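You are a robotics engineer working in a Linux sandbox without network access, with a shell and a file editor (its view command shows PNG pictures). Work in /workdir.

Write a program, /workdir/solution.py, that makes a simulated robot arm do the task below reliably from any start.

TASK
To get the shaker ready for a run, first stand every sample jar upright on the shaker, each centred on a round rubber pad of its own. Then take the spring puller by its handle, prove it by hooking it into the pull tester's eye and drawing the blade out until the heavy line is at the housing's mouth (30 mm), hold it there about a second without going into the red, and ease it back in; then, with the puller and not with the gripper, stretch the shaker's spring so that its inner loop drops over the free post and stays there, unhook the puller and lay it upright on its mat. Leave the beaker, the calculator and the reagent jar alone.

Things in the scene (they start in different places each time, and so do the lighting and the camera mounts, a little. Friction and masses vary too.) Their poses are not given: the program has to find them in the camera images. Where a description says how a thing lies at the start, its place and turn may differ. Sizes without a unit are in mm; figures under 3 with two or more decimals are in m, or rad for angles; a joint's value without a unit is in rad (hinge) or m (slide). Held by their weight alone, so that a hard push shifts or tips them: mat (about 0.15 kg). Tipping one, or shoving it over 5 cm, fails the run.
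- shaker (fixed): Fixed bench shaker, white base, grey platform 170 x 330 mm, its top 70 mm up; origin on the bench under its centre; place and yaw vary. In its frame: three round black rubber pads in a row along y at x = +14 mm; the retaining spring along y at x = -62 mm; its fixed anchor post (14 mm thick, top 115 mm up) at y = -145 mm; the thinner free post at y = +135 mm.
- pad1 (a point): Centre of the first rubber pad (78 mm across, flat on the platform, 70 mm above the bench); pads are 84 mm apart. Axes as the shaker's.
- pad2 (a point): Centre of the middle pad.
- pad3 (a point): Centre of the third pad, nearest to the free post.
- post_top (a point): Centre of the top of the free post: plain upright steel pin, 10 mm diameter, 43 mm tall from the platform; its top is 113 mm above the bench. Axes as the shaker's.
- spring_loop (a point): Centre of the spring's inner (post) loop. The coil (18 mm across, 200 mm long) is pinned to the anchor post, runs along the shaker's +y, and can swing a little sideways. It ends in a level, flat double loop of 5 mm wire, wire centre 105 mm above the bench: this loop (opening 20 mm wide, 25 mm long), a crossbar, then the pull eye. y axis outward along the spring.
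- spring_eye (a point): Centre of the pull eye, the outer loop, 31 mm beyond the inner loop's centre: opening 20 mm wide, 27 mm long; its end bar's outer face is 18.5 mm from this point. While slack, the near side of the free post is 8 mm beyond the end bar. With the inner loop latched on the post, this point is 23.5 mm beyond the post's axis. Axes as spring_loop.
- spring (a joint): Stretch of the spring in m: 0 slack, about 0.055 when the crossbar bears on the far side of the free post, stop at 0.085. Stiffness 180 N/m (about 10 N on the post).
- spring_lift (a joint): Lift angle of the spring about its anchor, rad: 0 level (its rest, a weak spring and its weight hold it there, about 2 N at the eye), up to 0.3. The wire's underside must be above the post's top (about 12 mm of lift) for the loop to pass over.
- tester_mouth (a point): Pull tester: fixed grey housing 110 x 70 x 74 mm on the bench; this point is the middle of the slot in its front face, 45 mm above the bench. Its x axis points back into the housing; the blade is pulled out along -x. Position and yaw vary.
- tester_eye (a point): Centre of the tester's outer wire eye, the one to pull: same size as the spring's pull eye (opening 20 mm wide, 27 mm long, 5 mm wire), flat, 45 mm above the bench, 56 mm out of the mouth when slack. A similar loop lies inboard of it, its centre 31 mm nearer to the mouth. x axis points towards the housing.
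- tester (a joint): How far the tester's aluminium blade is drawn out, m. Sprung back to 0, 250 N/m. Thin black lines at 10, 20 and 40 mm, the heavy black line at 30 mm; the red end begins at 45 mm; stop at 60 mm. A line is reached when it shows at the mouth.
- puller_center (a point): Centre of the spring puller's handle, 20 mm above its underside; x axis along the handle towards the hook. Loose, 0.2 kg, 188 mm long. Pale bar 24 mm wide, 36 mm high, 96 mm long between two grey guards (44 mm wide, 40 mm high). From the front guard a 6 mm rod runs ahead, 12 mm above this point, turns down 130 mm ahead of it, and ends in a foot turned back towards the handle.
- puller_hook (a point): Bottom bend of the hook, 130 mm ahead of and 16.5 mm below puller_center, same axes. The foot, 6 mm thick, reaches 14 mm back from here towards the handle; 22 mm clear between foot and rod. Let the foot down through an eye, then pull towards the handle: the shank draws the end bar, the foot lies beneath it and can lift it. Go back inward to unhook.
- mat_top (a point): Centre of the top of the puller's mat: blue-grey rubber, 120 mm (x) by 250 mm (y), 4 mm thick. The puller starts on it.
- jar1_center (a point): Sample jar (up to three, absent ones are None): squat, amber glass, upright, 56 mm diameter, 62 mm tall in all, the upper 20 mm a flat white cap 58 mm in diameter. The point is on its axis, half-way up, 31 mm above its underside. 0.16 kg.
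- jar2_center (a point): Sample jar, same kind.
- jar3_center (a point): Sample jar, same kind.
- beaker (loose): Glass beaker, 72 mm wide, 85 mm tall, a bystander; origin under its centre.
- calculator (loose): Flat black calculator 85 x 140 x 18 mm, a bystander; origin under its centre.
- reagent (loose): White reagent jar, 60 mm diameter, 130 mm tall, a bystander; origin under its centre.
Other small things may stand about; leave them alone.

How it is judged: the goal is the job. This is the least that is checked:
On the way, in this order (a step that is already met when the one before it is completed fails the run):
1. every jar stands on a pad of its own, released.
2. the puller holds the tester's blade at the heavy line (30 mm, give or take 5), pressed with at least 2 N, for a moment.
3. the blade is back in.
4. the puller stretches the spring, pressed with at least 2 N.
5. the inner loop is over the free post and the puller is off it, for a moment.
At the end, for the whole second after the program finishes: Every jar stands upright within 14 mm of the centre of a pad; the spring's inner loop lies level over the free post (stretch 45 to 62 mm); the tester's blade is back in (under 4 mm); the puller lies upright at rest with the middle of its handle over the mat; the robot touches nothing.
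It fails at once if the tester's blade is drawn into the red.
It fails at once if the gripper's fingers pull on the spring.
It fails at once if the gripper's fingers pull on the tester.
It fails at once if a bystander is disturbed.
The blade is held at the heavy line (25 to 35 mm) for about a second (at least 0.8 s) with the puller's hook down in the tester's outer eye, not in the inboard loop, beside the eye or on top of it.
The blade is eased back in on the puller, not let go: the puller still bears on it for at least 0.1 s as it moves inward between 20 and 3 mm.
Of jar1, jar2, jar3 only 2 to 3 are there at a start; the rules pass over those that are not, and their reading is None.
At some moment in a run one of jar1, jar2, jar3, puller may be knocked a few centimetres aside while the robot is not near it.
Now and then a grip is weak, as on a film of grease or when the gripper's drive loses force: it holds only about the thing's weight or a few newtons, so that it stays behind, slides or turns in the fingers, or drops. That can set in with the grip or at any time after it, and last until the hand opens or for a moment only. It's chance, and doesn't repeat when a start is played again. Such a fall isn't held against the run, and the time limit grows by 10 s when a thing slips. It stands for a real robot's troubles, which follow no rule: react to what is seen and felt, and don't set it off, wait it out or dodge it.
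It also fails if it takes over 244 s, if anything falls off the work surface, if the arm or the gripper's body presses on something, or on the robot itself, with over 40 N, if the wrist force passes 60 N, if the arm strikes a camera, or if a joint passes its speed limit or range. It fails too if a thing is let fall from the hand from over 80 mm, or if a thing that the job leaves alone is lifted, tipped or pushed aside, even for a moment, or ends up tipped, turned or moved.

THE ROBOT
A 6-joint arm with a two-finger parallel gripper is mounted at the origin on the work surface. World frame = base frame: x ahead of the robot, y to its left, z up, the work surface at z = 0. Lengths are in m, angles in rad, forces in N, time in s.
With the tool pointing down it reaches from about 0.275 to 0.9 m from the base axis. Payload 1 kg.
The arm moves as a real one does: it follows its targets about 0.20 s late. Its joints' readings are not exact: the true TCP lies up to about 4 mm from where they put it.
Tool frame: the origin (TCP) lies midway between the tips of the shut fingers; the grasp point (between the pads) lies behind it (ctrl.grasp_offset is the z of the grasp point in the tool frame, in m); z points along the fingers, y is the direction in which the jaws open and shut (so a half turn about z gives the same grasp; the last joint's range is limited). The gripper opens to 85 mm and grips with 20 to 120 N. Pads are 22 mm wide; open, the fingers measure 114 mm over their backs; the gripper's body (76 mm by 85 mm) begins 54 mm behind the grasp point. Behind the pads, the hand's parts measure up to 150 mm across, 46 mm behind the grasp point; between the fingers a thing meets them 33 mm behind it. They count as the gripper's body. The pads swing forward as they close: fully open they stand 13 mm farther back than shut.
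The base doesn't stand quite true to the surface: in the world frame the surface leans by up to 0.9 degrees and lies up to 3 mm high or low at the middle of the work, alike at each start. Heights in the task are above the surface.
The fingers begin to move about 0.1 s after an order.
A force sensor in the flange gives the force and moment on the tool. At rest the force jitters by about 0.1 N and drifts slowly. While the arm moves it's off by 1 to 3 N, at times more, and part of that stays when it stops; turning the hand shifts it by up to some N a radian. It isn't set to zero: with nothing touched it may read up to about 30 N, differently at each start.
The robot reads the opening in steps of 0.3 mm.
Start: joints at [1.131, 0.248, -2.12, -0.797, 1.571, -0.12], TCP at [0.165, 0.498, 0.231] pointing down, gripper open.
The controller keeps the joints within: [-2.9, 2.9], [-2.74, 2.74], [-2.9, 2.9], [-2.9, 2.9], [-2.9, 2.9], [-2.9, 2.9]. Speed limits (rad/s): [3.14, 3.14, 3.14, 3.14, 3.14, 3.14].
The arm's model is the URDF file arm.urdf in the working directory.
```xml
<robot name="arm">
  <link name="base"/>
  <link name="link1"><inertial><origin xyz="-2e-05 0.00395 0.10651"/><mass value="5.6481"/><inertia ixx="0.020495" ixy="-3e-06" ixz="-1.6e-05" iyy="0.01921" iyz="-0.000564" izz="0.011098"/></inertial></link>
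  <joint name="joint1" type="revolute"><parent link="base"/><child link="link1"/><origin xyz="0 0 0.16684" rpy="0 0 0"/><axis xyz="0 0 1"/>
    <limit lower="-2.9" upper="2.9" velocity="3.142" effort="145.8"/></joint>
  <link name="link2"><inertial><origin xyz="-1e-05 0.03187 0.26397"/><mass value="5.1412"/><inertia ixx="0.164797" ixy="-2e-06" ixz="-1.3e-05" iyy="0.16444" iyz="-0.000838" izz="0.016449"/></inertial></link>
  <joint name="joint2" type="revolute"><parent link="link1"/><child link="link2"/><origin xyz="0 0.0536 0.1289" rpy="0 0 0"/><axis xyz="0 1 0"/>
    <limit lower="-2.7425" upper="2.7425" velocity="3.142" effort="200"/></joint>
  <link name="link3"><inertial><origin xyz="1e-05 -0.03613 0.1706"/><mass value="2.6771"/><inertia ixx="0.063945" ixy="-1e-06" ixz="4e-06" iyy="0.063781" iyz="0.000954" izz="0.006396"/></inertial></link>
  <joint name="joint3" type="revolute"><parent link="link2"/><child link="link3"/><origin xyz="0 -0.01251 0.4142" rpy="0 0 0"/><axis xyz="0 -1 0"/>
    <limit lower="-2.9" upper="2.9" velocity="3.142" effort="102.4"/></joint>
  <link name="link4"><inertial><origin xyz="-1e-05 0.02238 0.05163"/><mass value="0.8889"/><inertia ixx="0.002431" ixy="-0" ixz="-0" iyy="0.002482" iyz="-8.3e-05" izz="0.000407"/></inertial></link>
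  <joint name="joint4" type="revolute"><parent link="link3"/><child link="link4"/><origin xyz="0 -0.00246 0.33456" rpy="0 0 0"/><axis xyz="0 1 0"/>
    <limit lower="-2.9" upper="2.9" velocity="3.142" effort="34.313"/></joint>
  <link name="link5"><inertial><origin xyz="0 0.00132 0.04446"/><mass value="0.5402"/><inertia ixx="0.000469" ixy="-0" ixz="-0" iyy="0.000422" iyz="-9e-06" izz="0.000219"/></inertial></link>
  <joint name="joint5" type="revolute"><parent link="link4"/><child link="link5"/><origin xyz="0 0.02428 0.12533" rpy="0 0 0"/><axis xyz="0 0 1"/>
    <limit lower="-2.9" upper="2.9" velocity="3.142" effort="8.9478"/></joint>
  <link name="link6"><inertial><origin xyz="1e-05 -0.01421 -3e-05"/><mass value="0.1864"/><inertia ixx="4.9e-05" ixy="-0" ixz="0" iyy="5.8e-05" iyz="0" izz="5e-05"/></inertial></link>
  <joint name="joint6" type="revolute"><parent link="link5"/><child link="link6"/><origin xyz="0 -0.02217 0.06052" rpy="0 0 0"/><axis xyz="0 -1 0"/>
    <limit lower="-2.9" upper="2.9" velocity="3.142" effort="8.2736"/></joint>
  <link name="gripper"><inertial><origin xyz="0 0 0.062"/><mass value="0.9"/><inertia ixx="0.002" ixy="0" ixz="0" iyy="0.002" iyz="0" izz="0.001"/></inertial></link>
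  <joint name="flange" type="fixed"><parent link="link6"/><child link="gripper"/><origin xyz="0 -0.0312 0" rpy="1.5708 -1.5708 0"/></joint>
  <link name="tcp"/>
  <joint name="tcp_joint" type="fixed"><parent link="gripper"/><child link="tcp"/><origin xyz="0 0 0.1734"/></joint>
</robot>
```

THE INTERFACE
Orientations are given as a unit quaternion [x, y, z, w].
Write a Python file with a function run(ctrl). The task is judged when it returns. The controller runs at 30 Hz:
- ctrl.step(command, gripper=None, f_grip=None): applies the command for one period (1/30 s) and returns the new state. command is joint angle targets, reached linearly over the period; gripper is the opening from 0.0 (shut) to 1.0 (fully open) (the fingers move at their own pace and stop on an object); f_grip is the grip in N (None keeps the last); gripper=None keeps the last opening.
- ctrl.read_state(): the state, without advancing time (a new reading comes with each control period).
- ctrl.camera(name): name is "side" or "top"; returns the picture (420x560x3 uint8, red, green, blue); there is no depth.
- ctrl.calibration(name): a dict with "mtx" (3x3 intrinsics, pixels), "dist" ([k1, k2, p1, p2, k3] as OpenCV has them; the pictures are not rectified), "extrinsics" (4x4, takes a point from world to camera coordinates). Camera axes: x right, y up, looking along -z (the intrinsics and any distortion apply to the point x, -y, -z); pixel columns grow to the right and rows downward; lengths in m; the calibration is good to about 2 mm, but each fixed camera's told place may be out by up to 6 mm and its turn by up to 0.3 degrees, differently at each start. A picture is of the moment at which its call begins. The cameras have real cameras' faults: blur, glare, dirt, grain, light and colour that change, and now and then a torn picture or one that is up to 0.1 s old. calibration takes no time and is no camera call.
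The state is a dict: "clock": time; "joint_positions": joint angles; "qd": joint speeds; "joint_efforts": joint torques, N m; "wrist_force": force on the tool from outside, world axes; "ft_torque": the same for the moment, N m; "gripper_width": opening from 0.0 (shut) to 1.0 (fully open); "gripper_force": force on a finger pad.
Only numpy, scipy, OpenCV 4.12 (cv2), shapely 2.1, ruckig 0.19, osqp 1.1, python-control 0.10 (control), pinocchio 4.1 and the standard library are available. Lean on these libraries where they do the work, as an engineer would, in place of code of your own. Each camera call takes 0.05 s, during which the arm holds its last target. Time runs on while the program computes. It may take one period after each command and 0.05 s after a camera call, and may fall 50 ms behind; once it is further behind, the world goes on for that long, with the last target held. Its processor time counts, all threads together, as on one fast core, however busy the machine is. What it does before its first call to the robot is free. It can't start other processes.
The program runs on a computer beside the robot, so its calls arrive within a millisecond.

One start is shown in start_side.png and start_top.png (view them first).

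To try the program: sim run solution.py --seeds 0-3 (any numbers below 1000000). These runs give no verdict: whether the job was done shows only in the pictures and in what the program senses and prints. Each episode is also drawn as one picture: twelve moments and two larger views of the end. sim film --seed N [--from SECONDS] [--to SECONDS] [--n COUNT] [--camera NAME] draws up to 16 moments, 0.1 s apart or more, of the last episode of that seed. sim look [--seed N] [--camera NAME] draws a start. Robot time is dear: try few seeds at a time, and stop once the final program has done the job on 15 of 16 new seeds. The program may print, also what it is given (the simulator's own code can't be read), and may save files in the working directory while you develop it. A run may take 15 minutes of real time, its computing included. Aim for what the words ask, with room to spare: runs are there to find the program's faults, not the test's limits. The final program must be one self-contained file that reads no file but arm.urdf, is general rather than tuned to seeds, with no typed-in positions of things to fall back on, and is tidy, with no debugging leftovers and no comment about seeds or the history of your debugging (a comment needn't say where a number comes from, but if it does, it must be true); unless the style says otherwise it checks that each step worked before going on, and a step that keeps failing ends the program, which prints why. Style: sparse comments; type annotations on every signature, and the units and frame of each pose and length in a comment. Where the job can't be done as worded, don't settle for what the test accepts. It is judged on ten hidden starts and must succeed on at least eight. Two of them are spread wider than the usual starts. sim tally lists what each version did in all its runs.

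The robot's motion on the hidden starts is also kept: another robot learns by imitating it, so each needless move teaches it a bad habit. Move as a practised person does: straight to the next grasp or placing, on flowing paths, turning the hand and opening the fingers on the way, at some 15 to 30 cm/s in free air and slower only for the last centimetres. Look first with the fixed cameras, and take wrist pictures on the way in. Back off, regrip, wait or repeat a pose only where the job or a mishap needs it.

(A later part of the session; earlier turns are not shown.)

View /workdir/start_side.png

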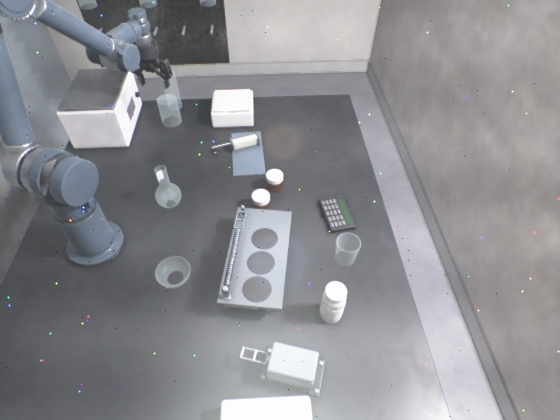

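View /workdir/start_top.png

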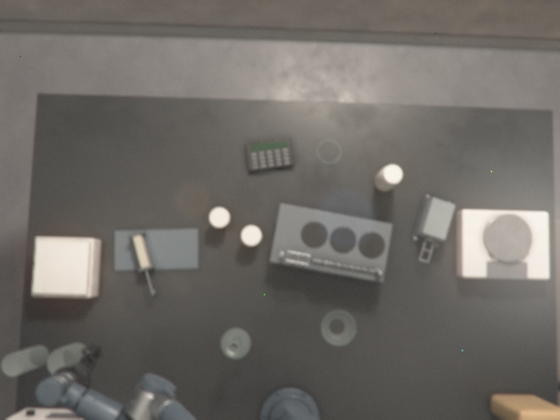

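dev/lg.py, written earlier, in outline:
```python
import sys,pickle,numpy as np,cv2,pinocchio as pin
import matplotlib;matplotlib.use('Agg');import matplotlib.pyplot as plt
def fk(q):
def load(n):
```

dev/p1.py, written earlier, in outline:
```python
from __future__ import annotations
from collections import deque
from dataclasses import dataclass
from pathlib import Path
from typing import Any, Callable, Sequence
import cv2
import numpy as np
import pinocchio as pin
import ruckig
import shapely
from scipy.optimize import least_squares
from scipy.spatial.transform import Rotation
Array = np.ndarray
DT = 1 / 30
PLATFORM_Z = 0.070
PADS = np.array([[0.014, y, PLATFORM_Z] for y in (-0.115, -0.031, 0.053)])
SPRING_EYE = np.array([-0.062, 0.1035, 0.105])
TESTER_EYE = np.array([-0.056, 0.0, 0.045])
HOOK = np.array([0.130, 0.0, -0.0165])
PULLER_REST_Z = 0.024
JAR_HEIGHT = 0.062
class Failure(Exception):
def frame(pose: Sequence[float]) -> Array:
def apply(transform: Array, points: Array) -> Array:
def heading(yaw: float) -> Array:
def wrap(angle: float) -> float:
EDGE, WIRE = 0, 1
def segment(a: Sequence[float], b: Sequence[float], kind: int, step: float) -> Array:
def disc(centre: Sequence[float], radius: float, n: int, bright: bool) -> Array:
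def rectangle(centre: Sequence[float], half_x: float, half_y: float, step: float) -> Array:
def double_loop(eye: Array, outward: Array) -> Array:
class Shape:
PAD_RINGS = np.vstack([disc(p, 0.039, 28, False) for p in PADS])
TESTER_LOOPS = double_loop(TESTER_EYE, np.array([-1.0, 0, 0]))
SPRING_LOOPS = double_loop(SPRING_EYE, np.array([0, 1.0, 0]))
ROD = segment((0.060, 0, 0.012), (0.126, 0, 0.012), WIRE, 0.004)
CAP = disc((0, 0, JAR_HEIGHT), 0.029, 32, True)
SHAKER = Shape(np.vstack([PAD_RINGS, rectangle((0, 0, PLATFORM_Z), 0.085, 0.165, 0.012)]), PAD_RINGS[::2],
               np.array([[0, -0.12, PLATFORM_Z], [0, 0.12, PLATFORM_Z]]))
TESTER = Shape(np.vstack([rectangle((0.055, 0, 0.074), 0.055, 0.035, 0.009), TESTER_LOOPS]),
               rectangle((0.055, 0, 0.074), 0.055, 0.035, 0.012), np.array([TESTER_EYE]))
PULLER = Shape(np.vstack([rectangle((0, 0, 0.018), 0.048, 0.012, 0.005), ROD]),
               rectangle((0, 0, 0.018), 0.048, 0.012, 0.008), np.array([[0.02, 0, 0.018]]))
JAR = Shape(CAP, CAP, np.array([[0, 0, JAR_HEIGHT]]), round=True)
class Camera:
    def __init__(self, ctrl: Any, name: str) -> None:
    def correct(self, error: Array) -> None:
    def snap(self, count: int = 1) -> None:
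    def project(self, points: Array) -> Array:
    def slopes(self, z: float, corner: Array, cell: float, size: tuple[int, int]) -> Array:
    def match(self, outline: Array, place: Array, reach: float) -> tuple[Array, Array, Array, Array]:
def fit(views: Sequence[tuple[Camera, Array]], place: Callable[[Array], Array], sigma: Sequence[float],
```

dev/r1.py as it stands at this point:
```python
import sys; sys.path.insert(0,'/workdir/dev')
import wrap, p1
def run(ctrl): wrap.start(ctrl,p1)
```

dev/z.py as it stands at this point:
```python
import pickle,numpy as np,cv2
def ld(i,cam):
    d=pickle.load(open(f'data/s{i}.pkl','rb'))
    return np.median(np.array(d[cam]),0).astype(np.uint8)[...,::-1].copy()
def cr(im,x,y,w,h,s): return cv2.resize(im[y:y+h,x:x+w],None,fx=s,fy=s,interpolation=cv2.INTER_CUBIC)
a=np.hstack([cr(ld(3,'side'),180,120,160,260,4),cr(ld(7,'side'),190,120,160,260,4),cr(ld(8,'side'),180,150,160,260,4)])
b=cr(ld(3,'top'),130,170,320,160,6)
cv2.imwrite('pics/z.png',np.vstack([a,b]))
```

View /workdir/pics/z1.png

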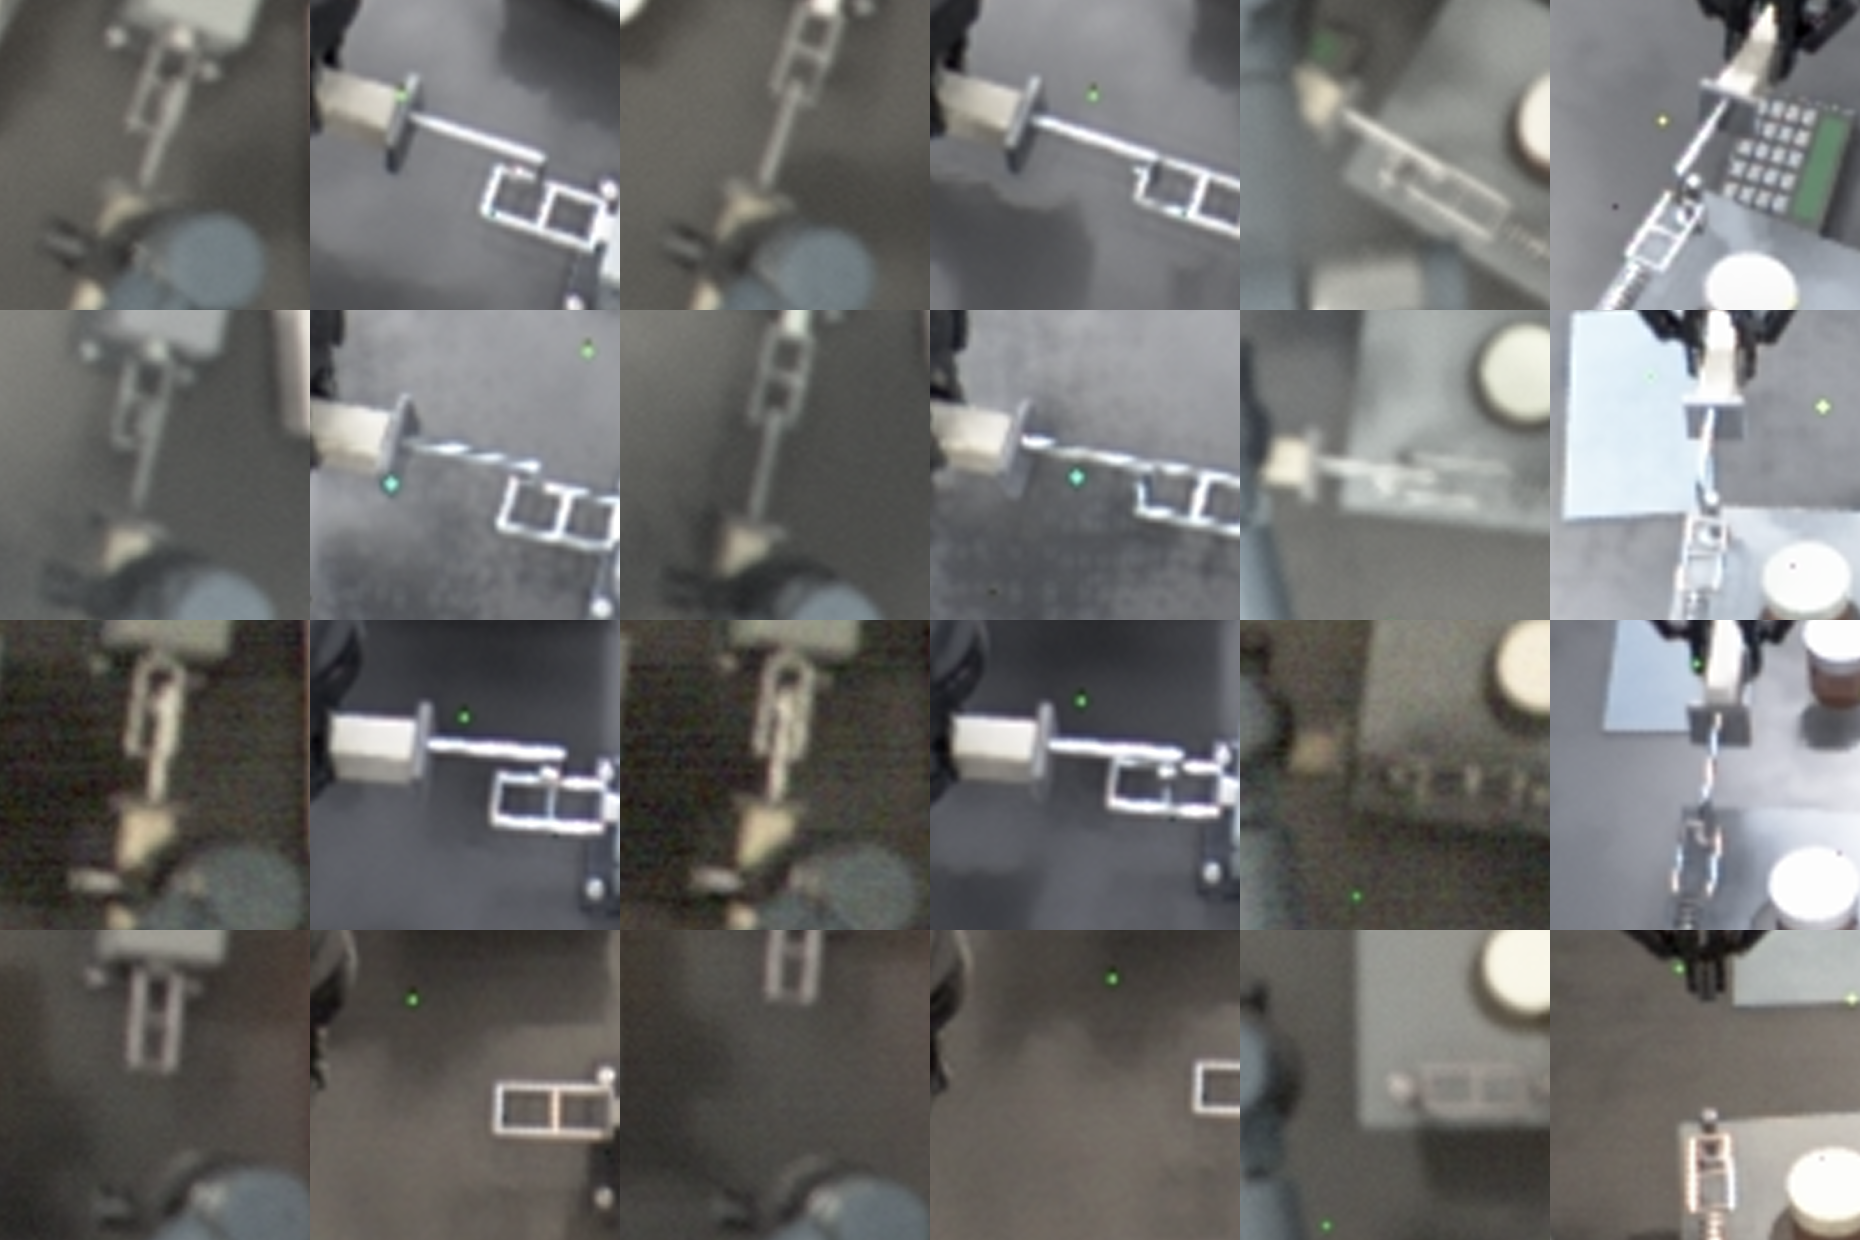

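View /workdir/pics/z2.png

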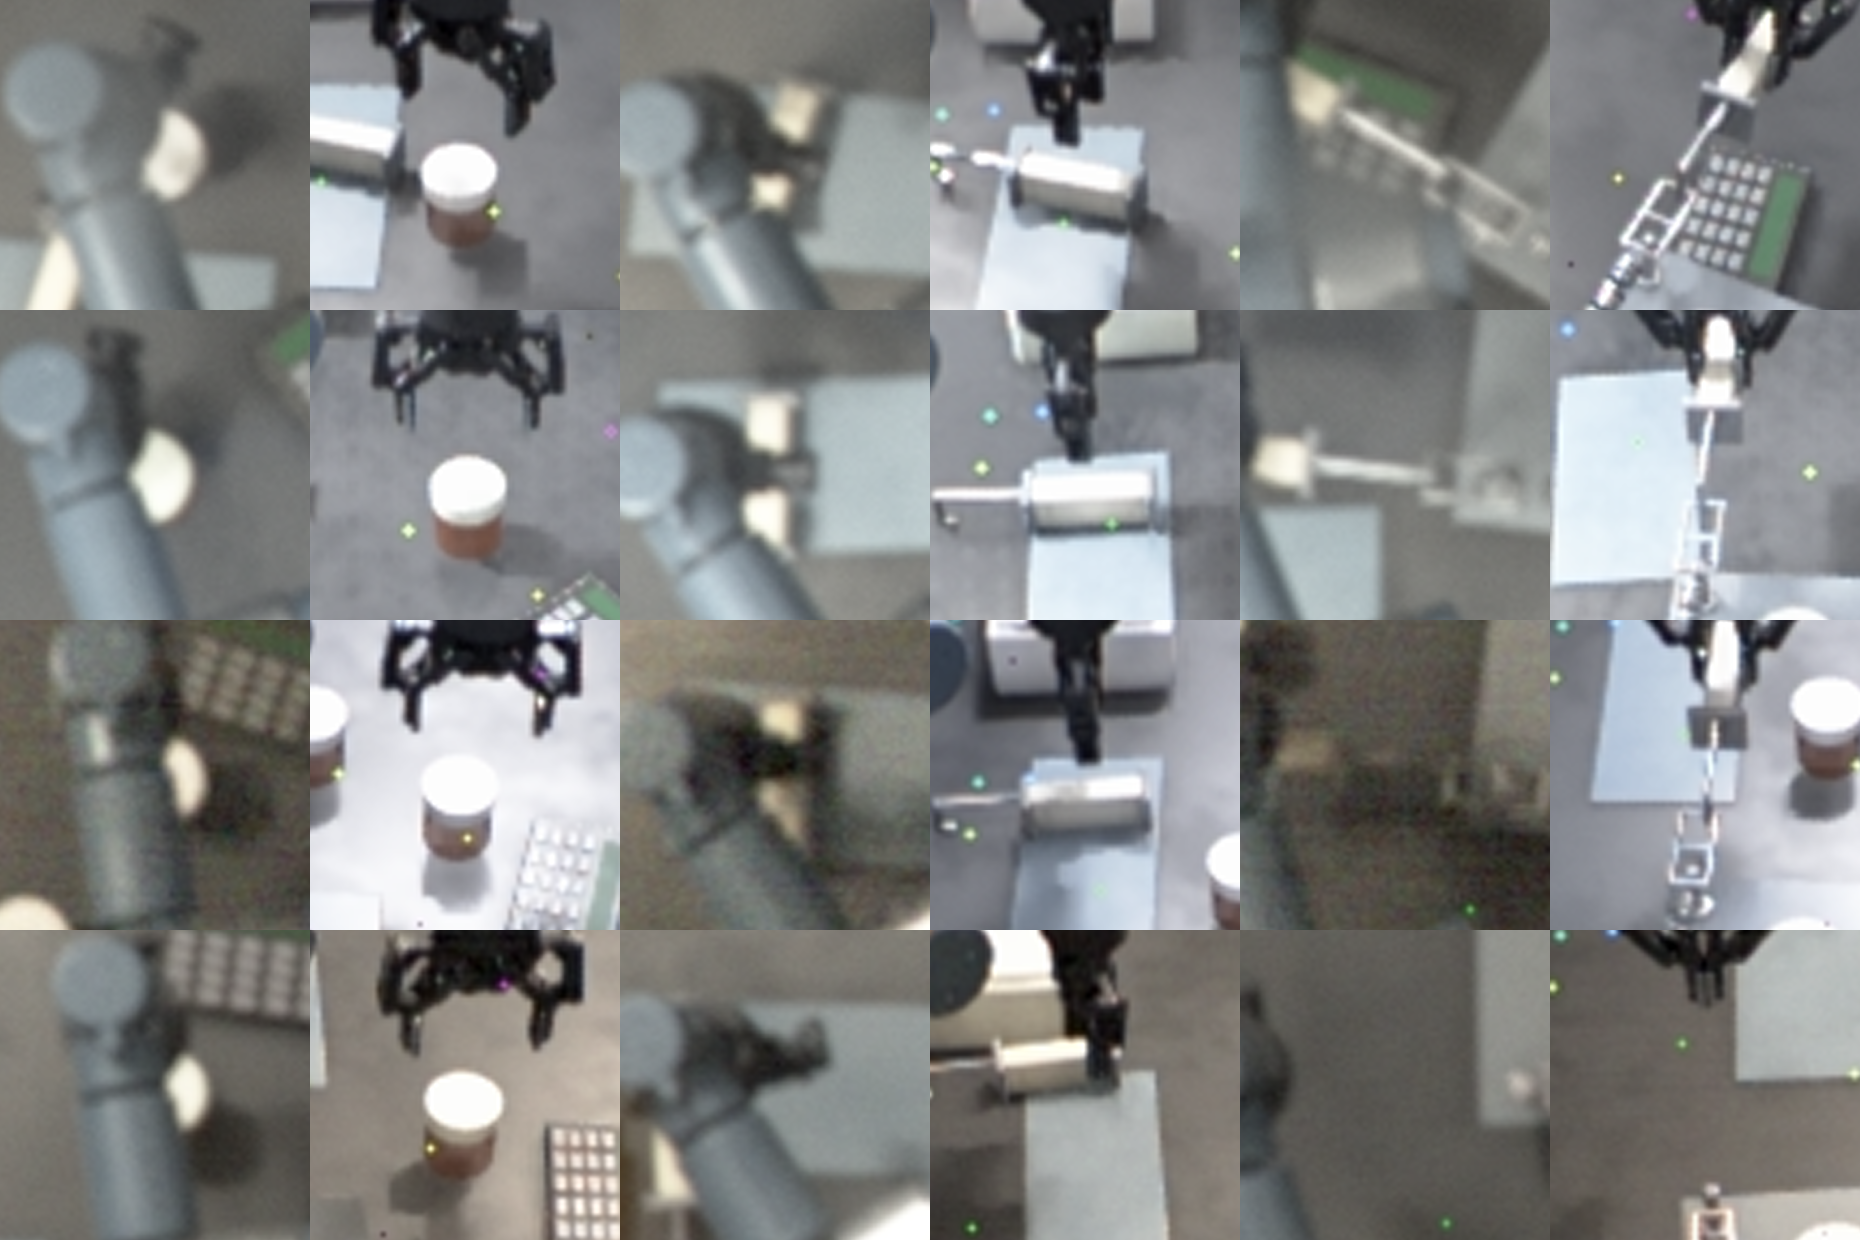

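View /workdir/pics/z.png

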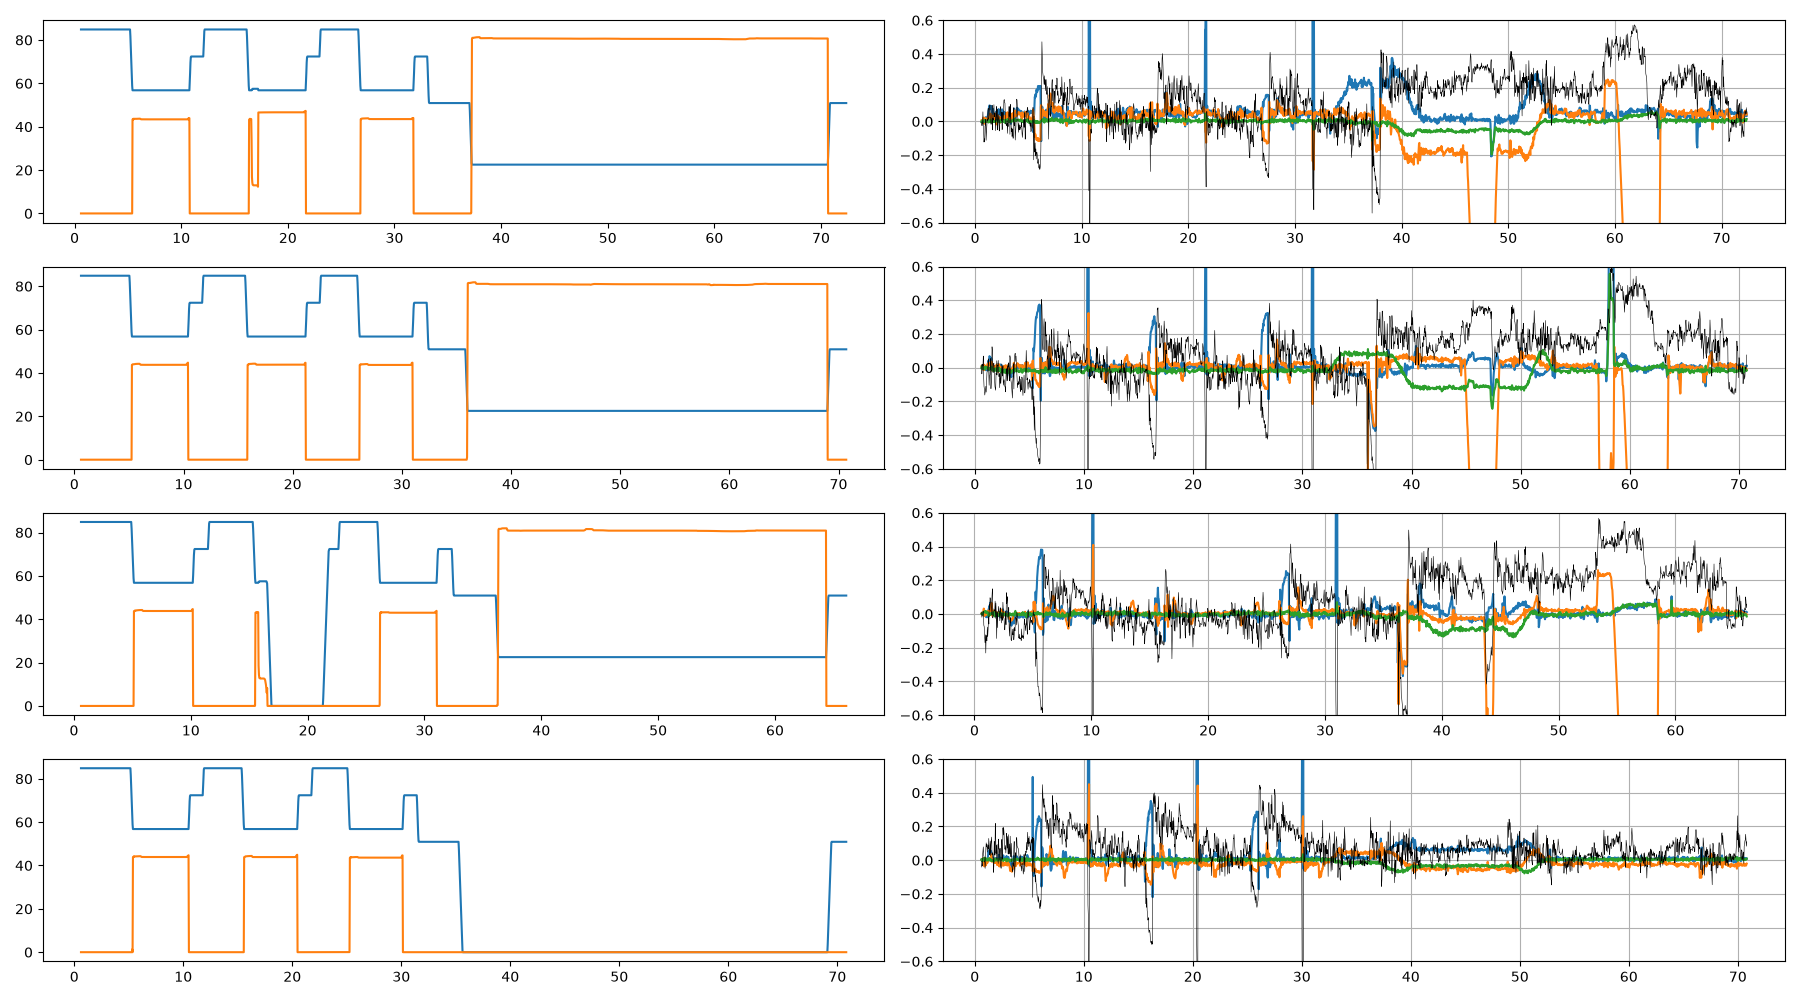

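```bash
cd /workdir; cat > dev/h.py <<'E'
import sys;sys.path.insert(0,'/workdir/dev')
from lg import *
from p1 import *
np.set_printoptions(precision=2,suppress=True,linewidth=200)
class Rp:
    def __init__(s,d): s.d=d;s.k=0
    def calibration(s,n): return s.d['cal'][n]
    def camera(s,n):
        assert s.d['pics'][s.k][0]==n; s.k+=1; return s.d['pics'][s.k-1][2]
BAR=np.vstack([segment((.026,-.012,.018),(.045,-.012,.018),EDGE,.004),segment((.045,.012,.018),(.026,.012,.018),EDGE,.004)])
FR=segment((.048,-.008,.018),(.048,.008,.018),EDGE,.003);END=segment((.133,-.001,.012),(.133,.001,.012),EDGE,.0005)
f,ax=plt.subplots(3,3,figsize=(18,11));tiles=[]
for r,a in zip((22360969,22364177,22364589),ax):
    d=load(r);c=Rp(d);e=Eyes(c);e.snap(3)
    sh = e.landmark(SHAKER, 0.0);te = e.landmark(TESTER, 0.0);pu = e.landmark(PULLER, PULLER_REST_Z);sh, te = e.refine(SHAKER, sh.pose), e.refine(TESTER, te.pose)
    mk={m[0]:m for m in d['marks']};G=np.diag([1.,-1,-1,1])@frame((0,0,.01,np.pi));TP=d['T']@G;H=(TP@[*HOOK,1])[:,:3];HC=(d['Tc']@G@[*HOOK,1])[:,:3]
    def loops(name,fr,L,out,lift=0,s0=0):
        if name not in mk: return
        c.k=mk[name][2];e.snap();side=np.cross([0,0,1],out)
        for cams in([0],[1],[0,1]):
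            x,s=fit([(e.cameras[k],L) for k in cams],lambda v:frame(fr)@frame([*(out*(s0+v[0])+side*v[1]+[0,0,lift]),0]),[.01,.005]);print('  ',name,cams,(x+[s0,0])*1e3,s,end='')
        print()
    print(r)
    for name,fr,eye,yaw in(('tester',te.pose,TESTER_EYE,te.pose[3]),('spring',sh.pose,SPRING_EYE,sh.pose[3]-np.pi/2)):
        _,i,c.k=mk[name+'hover'];e.snap();T=TP[i-1]
        def place(v):
            P=np.eye(4);P[:3,:3]=Rotation.from_rotvec([0,v[3],0]).as_matrix();P[:3,3]=v[:3];return T@P
        for nm,O in(('rod',ROD),('bar',np.vstack([ROD,BAR,FR])),('end',np.vstack([ROD,END])),('all',np.vstack([ROD,BAR,FR,END]))):
            x,s=fit([(k,O) for k in e.cameras],place,[.005,.004,.004,.015]);print('  ',name,nm,(apply(np.linalg.inv(T)@place(x),HOOK)-HOOK)*1e3,x[3]*57,s)
        for k in e.cameras:
            p,n,o,w=k.match(O,place(x),2);ce=p.mean(0);s=6;A=np.array([[s,0,150-s*ce[0]],[0,s,150-s*ce[1]]])
            im=cv2.cvtColor(cv2.warpAffine(k.grey.clip(0,255).astype(np.uint8),A,(300,300),flags=cv2.INTER_CUBIC),cv2.COLOR_GRAY2BGR)
            for q,ww,pp in zip(p+o[:,None]*n,w,p): cv2.circle(im,np.rint(A@[*q,1]).astype(int),1,(0,int(255*ww),int(255*(1-ww))),-1)
            tiles.append(im)
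        if name+'in' not in mk: continue
        j=mk[name+'in'][1];k=slice(j,mk['back' if name=='tester' else 'out'][1]);inw=heading(yaw);lat=np.cross([0,0,1],inw);E=apply(frame(fr),eye)
        ld=-(d['M'][k]-d['M'][j-5:j].mean(0))@lat;s=-(H[k]-E)@inw*1e3-10.5;F=(d['F'][k]-d['F'][j-10:j].mean(0))
        b=a[name=='spring'];b.plot(s,ld/.162,'.-');b.plot(s,F@inw,lw=.5);b.plot(s,F[:,2],lw=.5);b.plot([0,60],[0,60*(.25 if name=='tester' else .18)],'k:');b.grid();b.set_ylim(-4,14)
        if name=='spring':
            dv=(H[k]-HC[j-6:k.stop-6])*1e3;a[2].plot(np.c_[-dv@inw,dv@lat,dv[:,2],ld/.162]);a[2].grid()
        for nm in('held','stretched','lowered'):
            if nm in mk and j<mk[nm][1]<k.stop: print('  ',nm,'s',s[mk[nm][1]-1-j])
    loops('held',te.pose,TESTER_LOOPS,np.array([-1.,0,0]),0,.028);loops('back',te.pose,TESTER_LOOPS,np.array([-1.,0,0]))
    o=np.array([0,1.,0]);loops('pullhover',sh.pose,SPRING_LOOPS,o);loops('stretched',sh.pose,SPRING_LOOPS,o,.021,.06);loops('lowered',sh.pose,SPRING_LOOPS,o,0,.06);loops('end',sh.pose,SPRING_LOOPS,o,0,.055)
plt.tight_layout();plt.savefig('pics/z.png',dpi=90);cv2.imwrite('pics/z1.png',np.vstack([np.hstack(tiles[k*4:k*4+4]) for k in range(3)]))
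E
python3 dev/h.py
```

View /workdir/pics/z.png

View /workdir/pics/z1.png

```text
22360969
   tester rod [0.07 3.19 3.41] -0.32021326990482957 [0.86 0.99]
   tester bar [3.33 3.08 3.58] -0.5183710068428569 [0.55 0.8 ]
   tester end [2.76 3.17 3.41] -0.3124690462552826 [0.88 0.99]
   tester all [2.69 3.15 3.34] -0.40885389475040507 [0.56 0.82]
Traceback (most recent call last):
  File "/workdir/dev/h.py", line 38, in <module>
    b=a[name=='spring'];b.plot(s,ld/.162,'.-');b.plot(s,F@inw,lw=.5);b.plot(s,F[:,2],lw=.5);b.plot([0,60],[0,60*(.25 if name=='tester' else .18)],'k:');b.grid();b.set_ylim(-4,14)
                        ^^^^^^
AttributeError: 'numpy.ndarray' object has no attribute 'plot'
```

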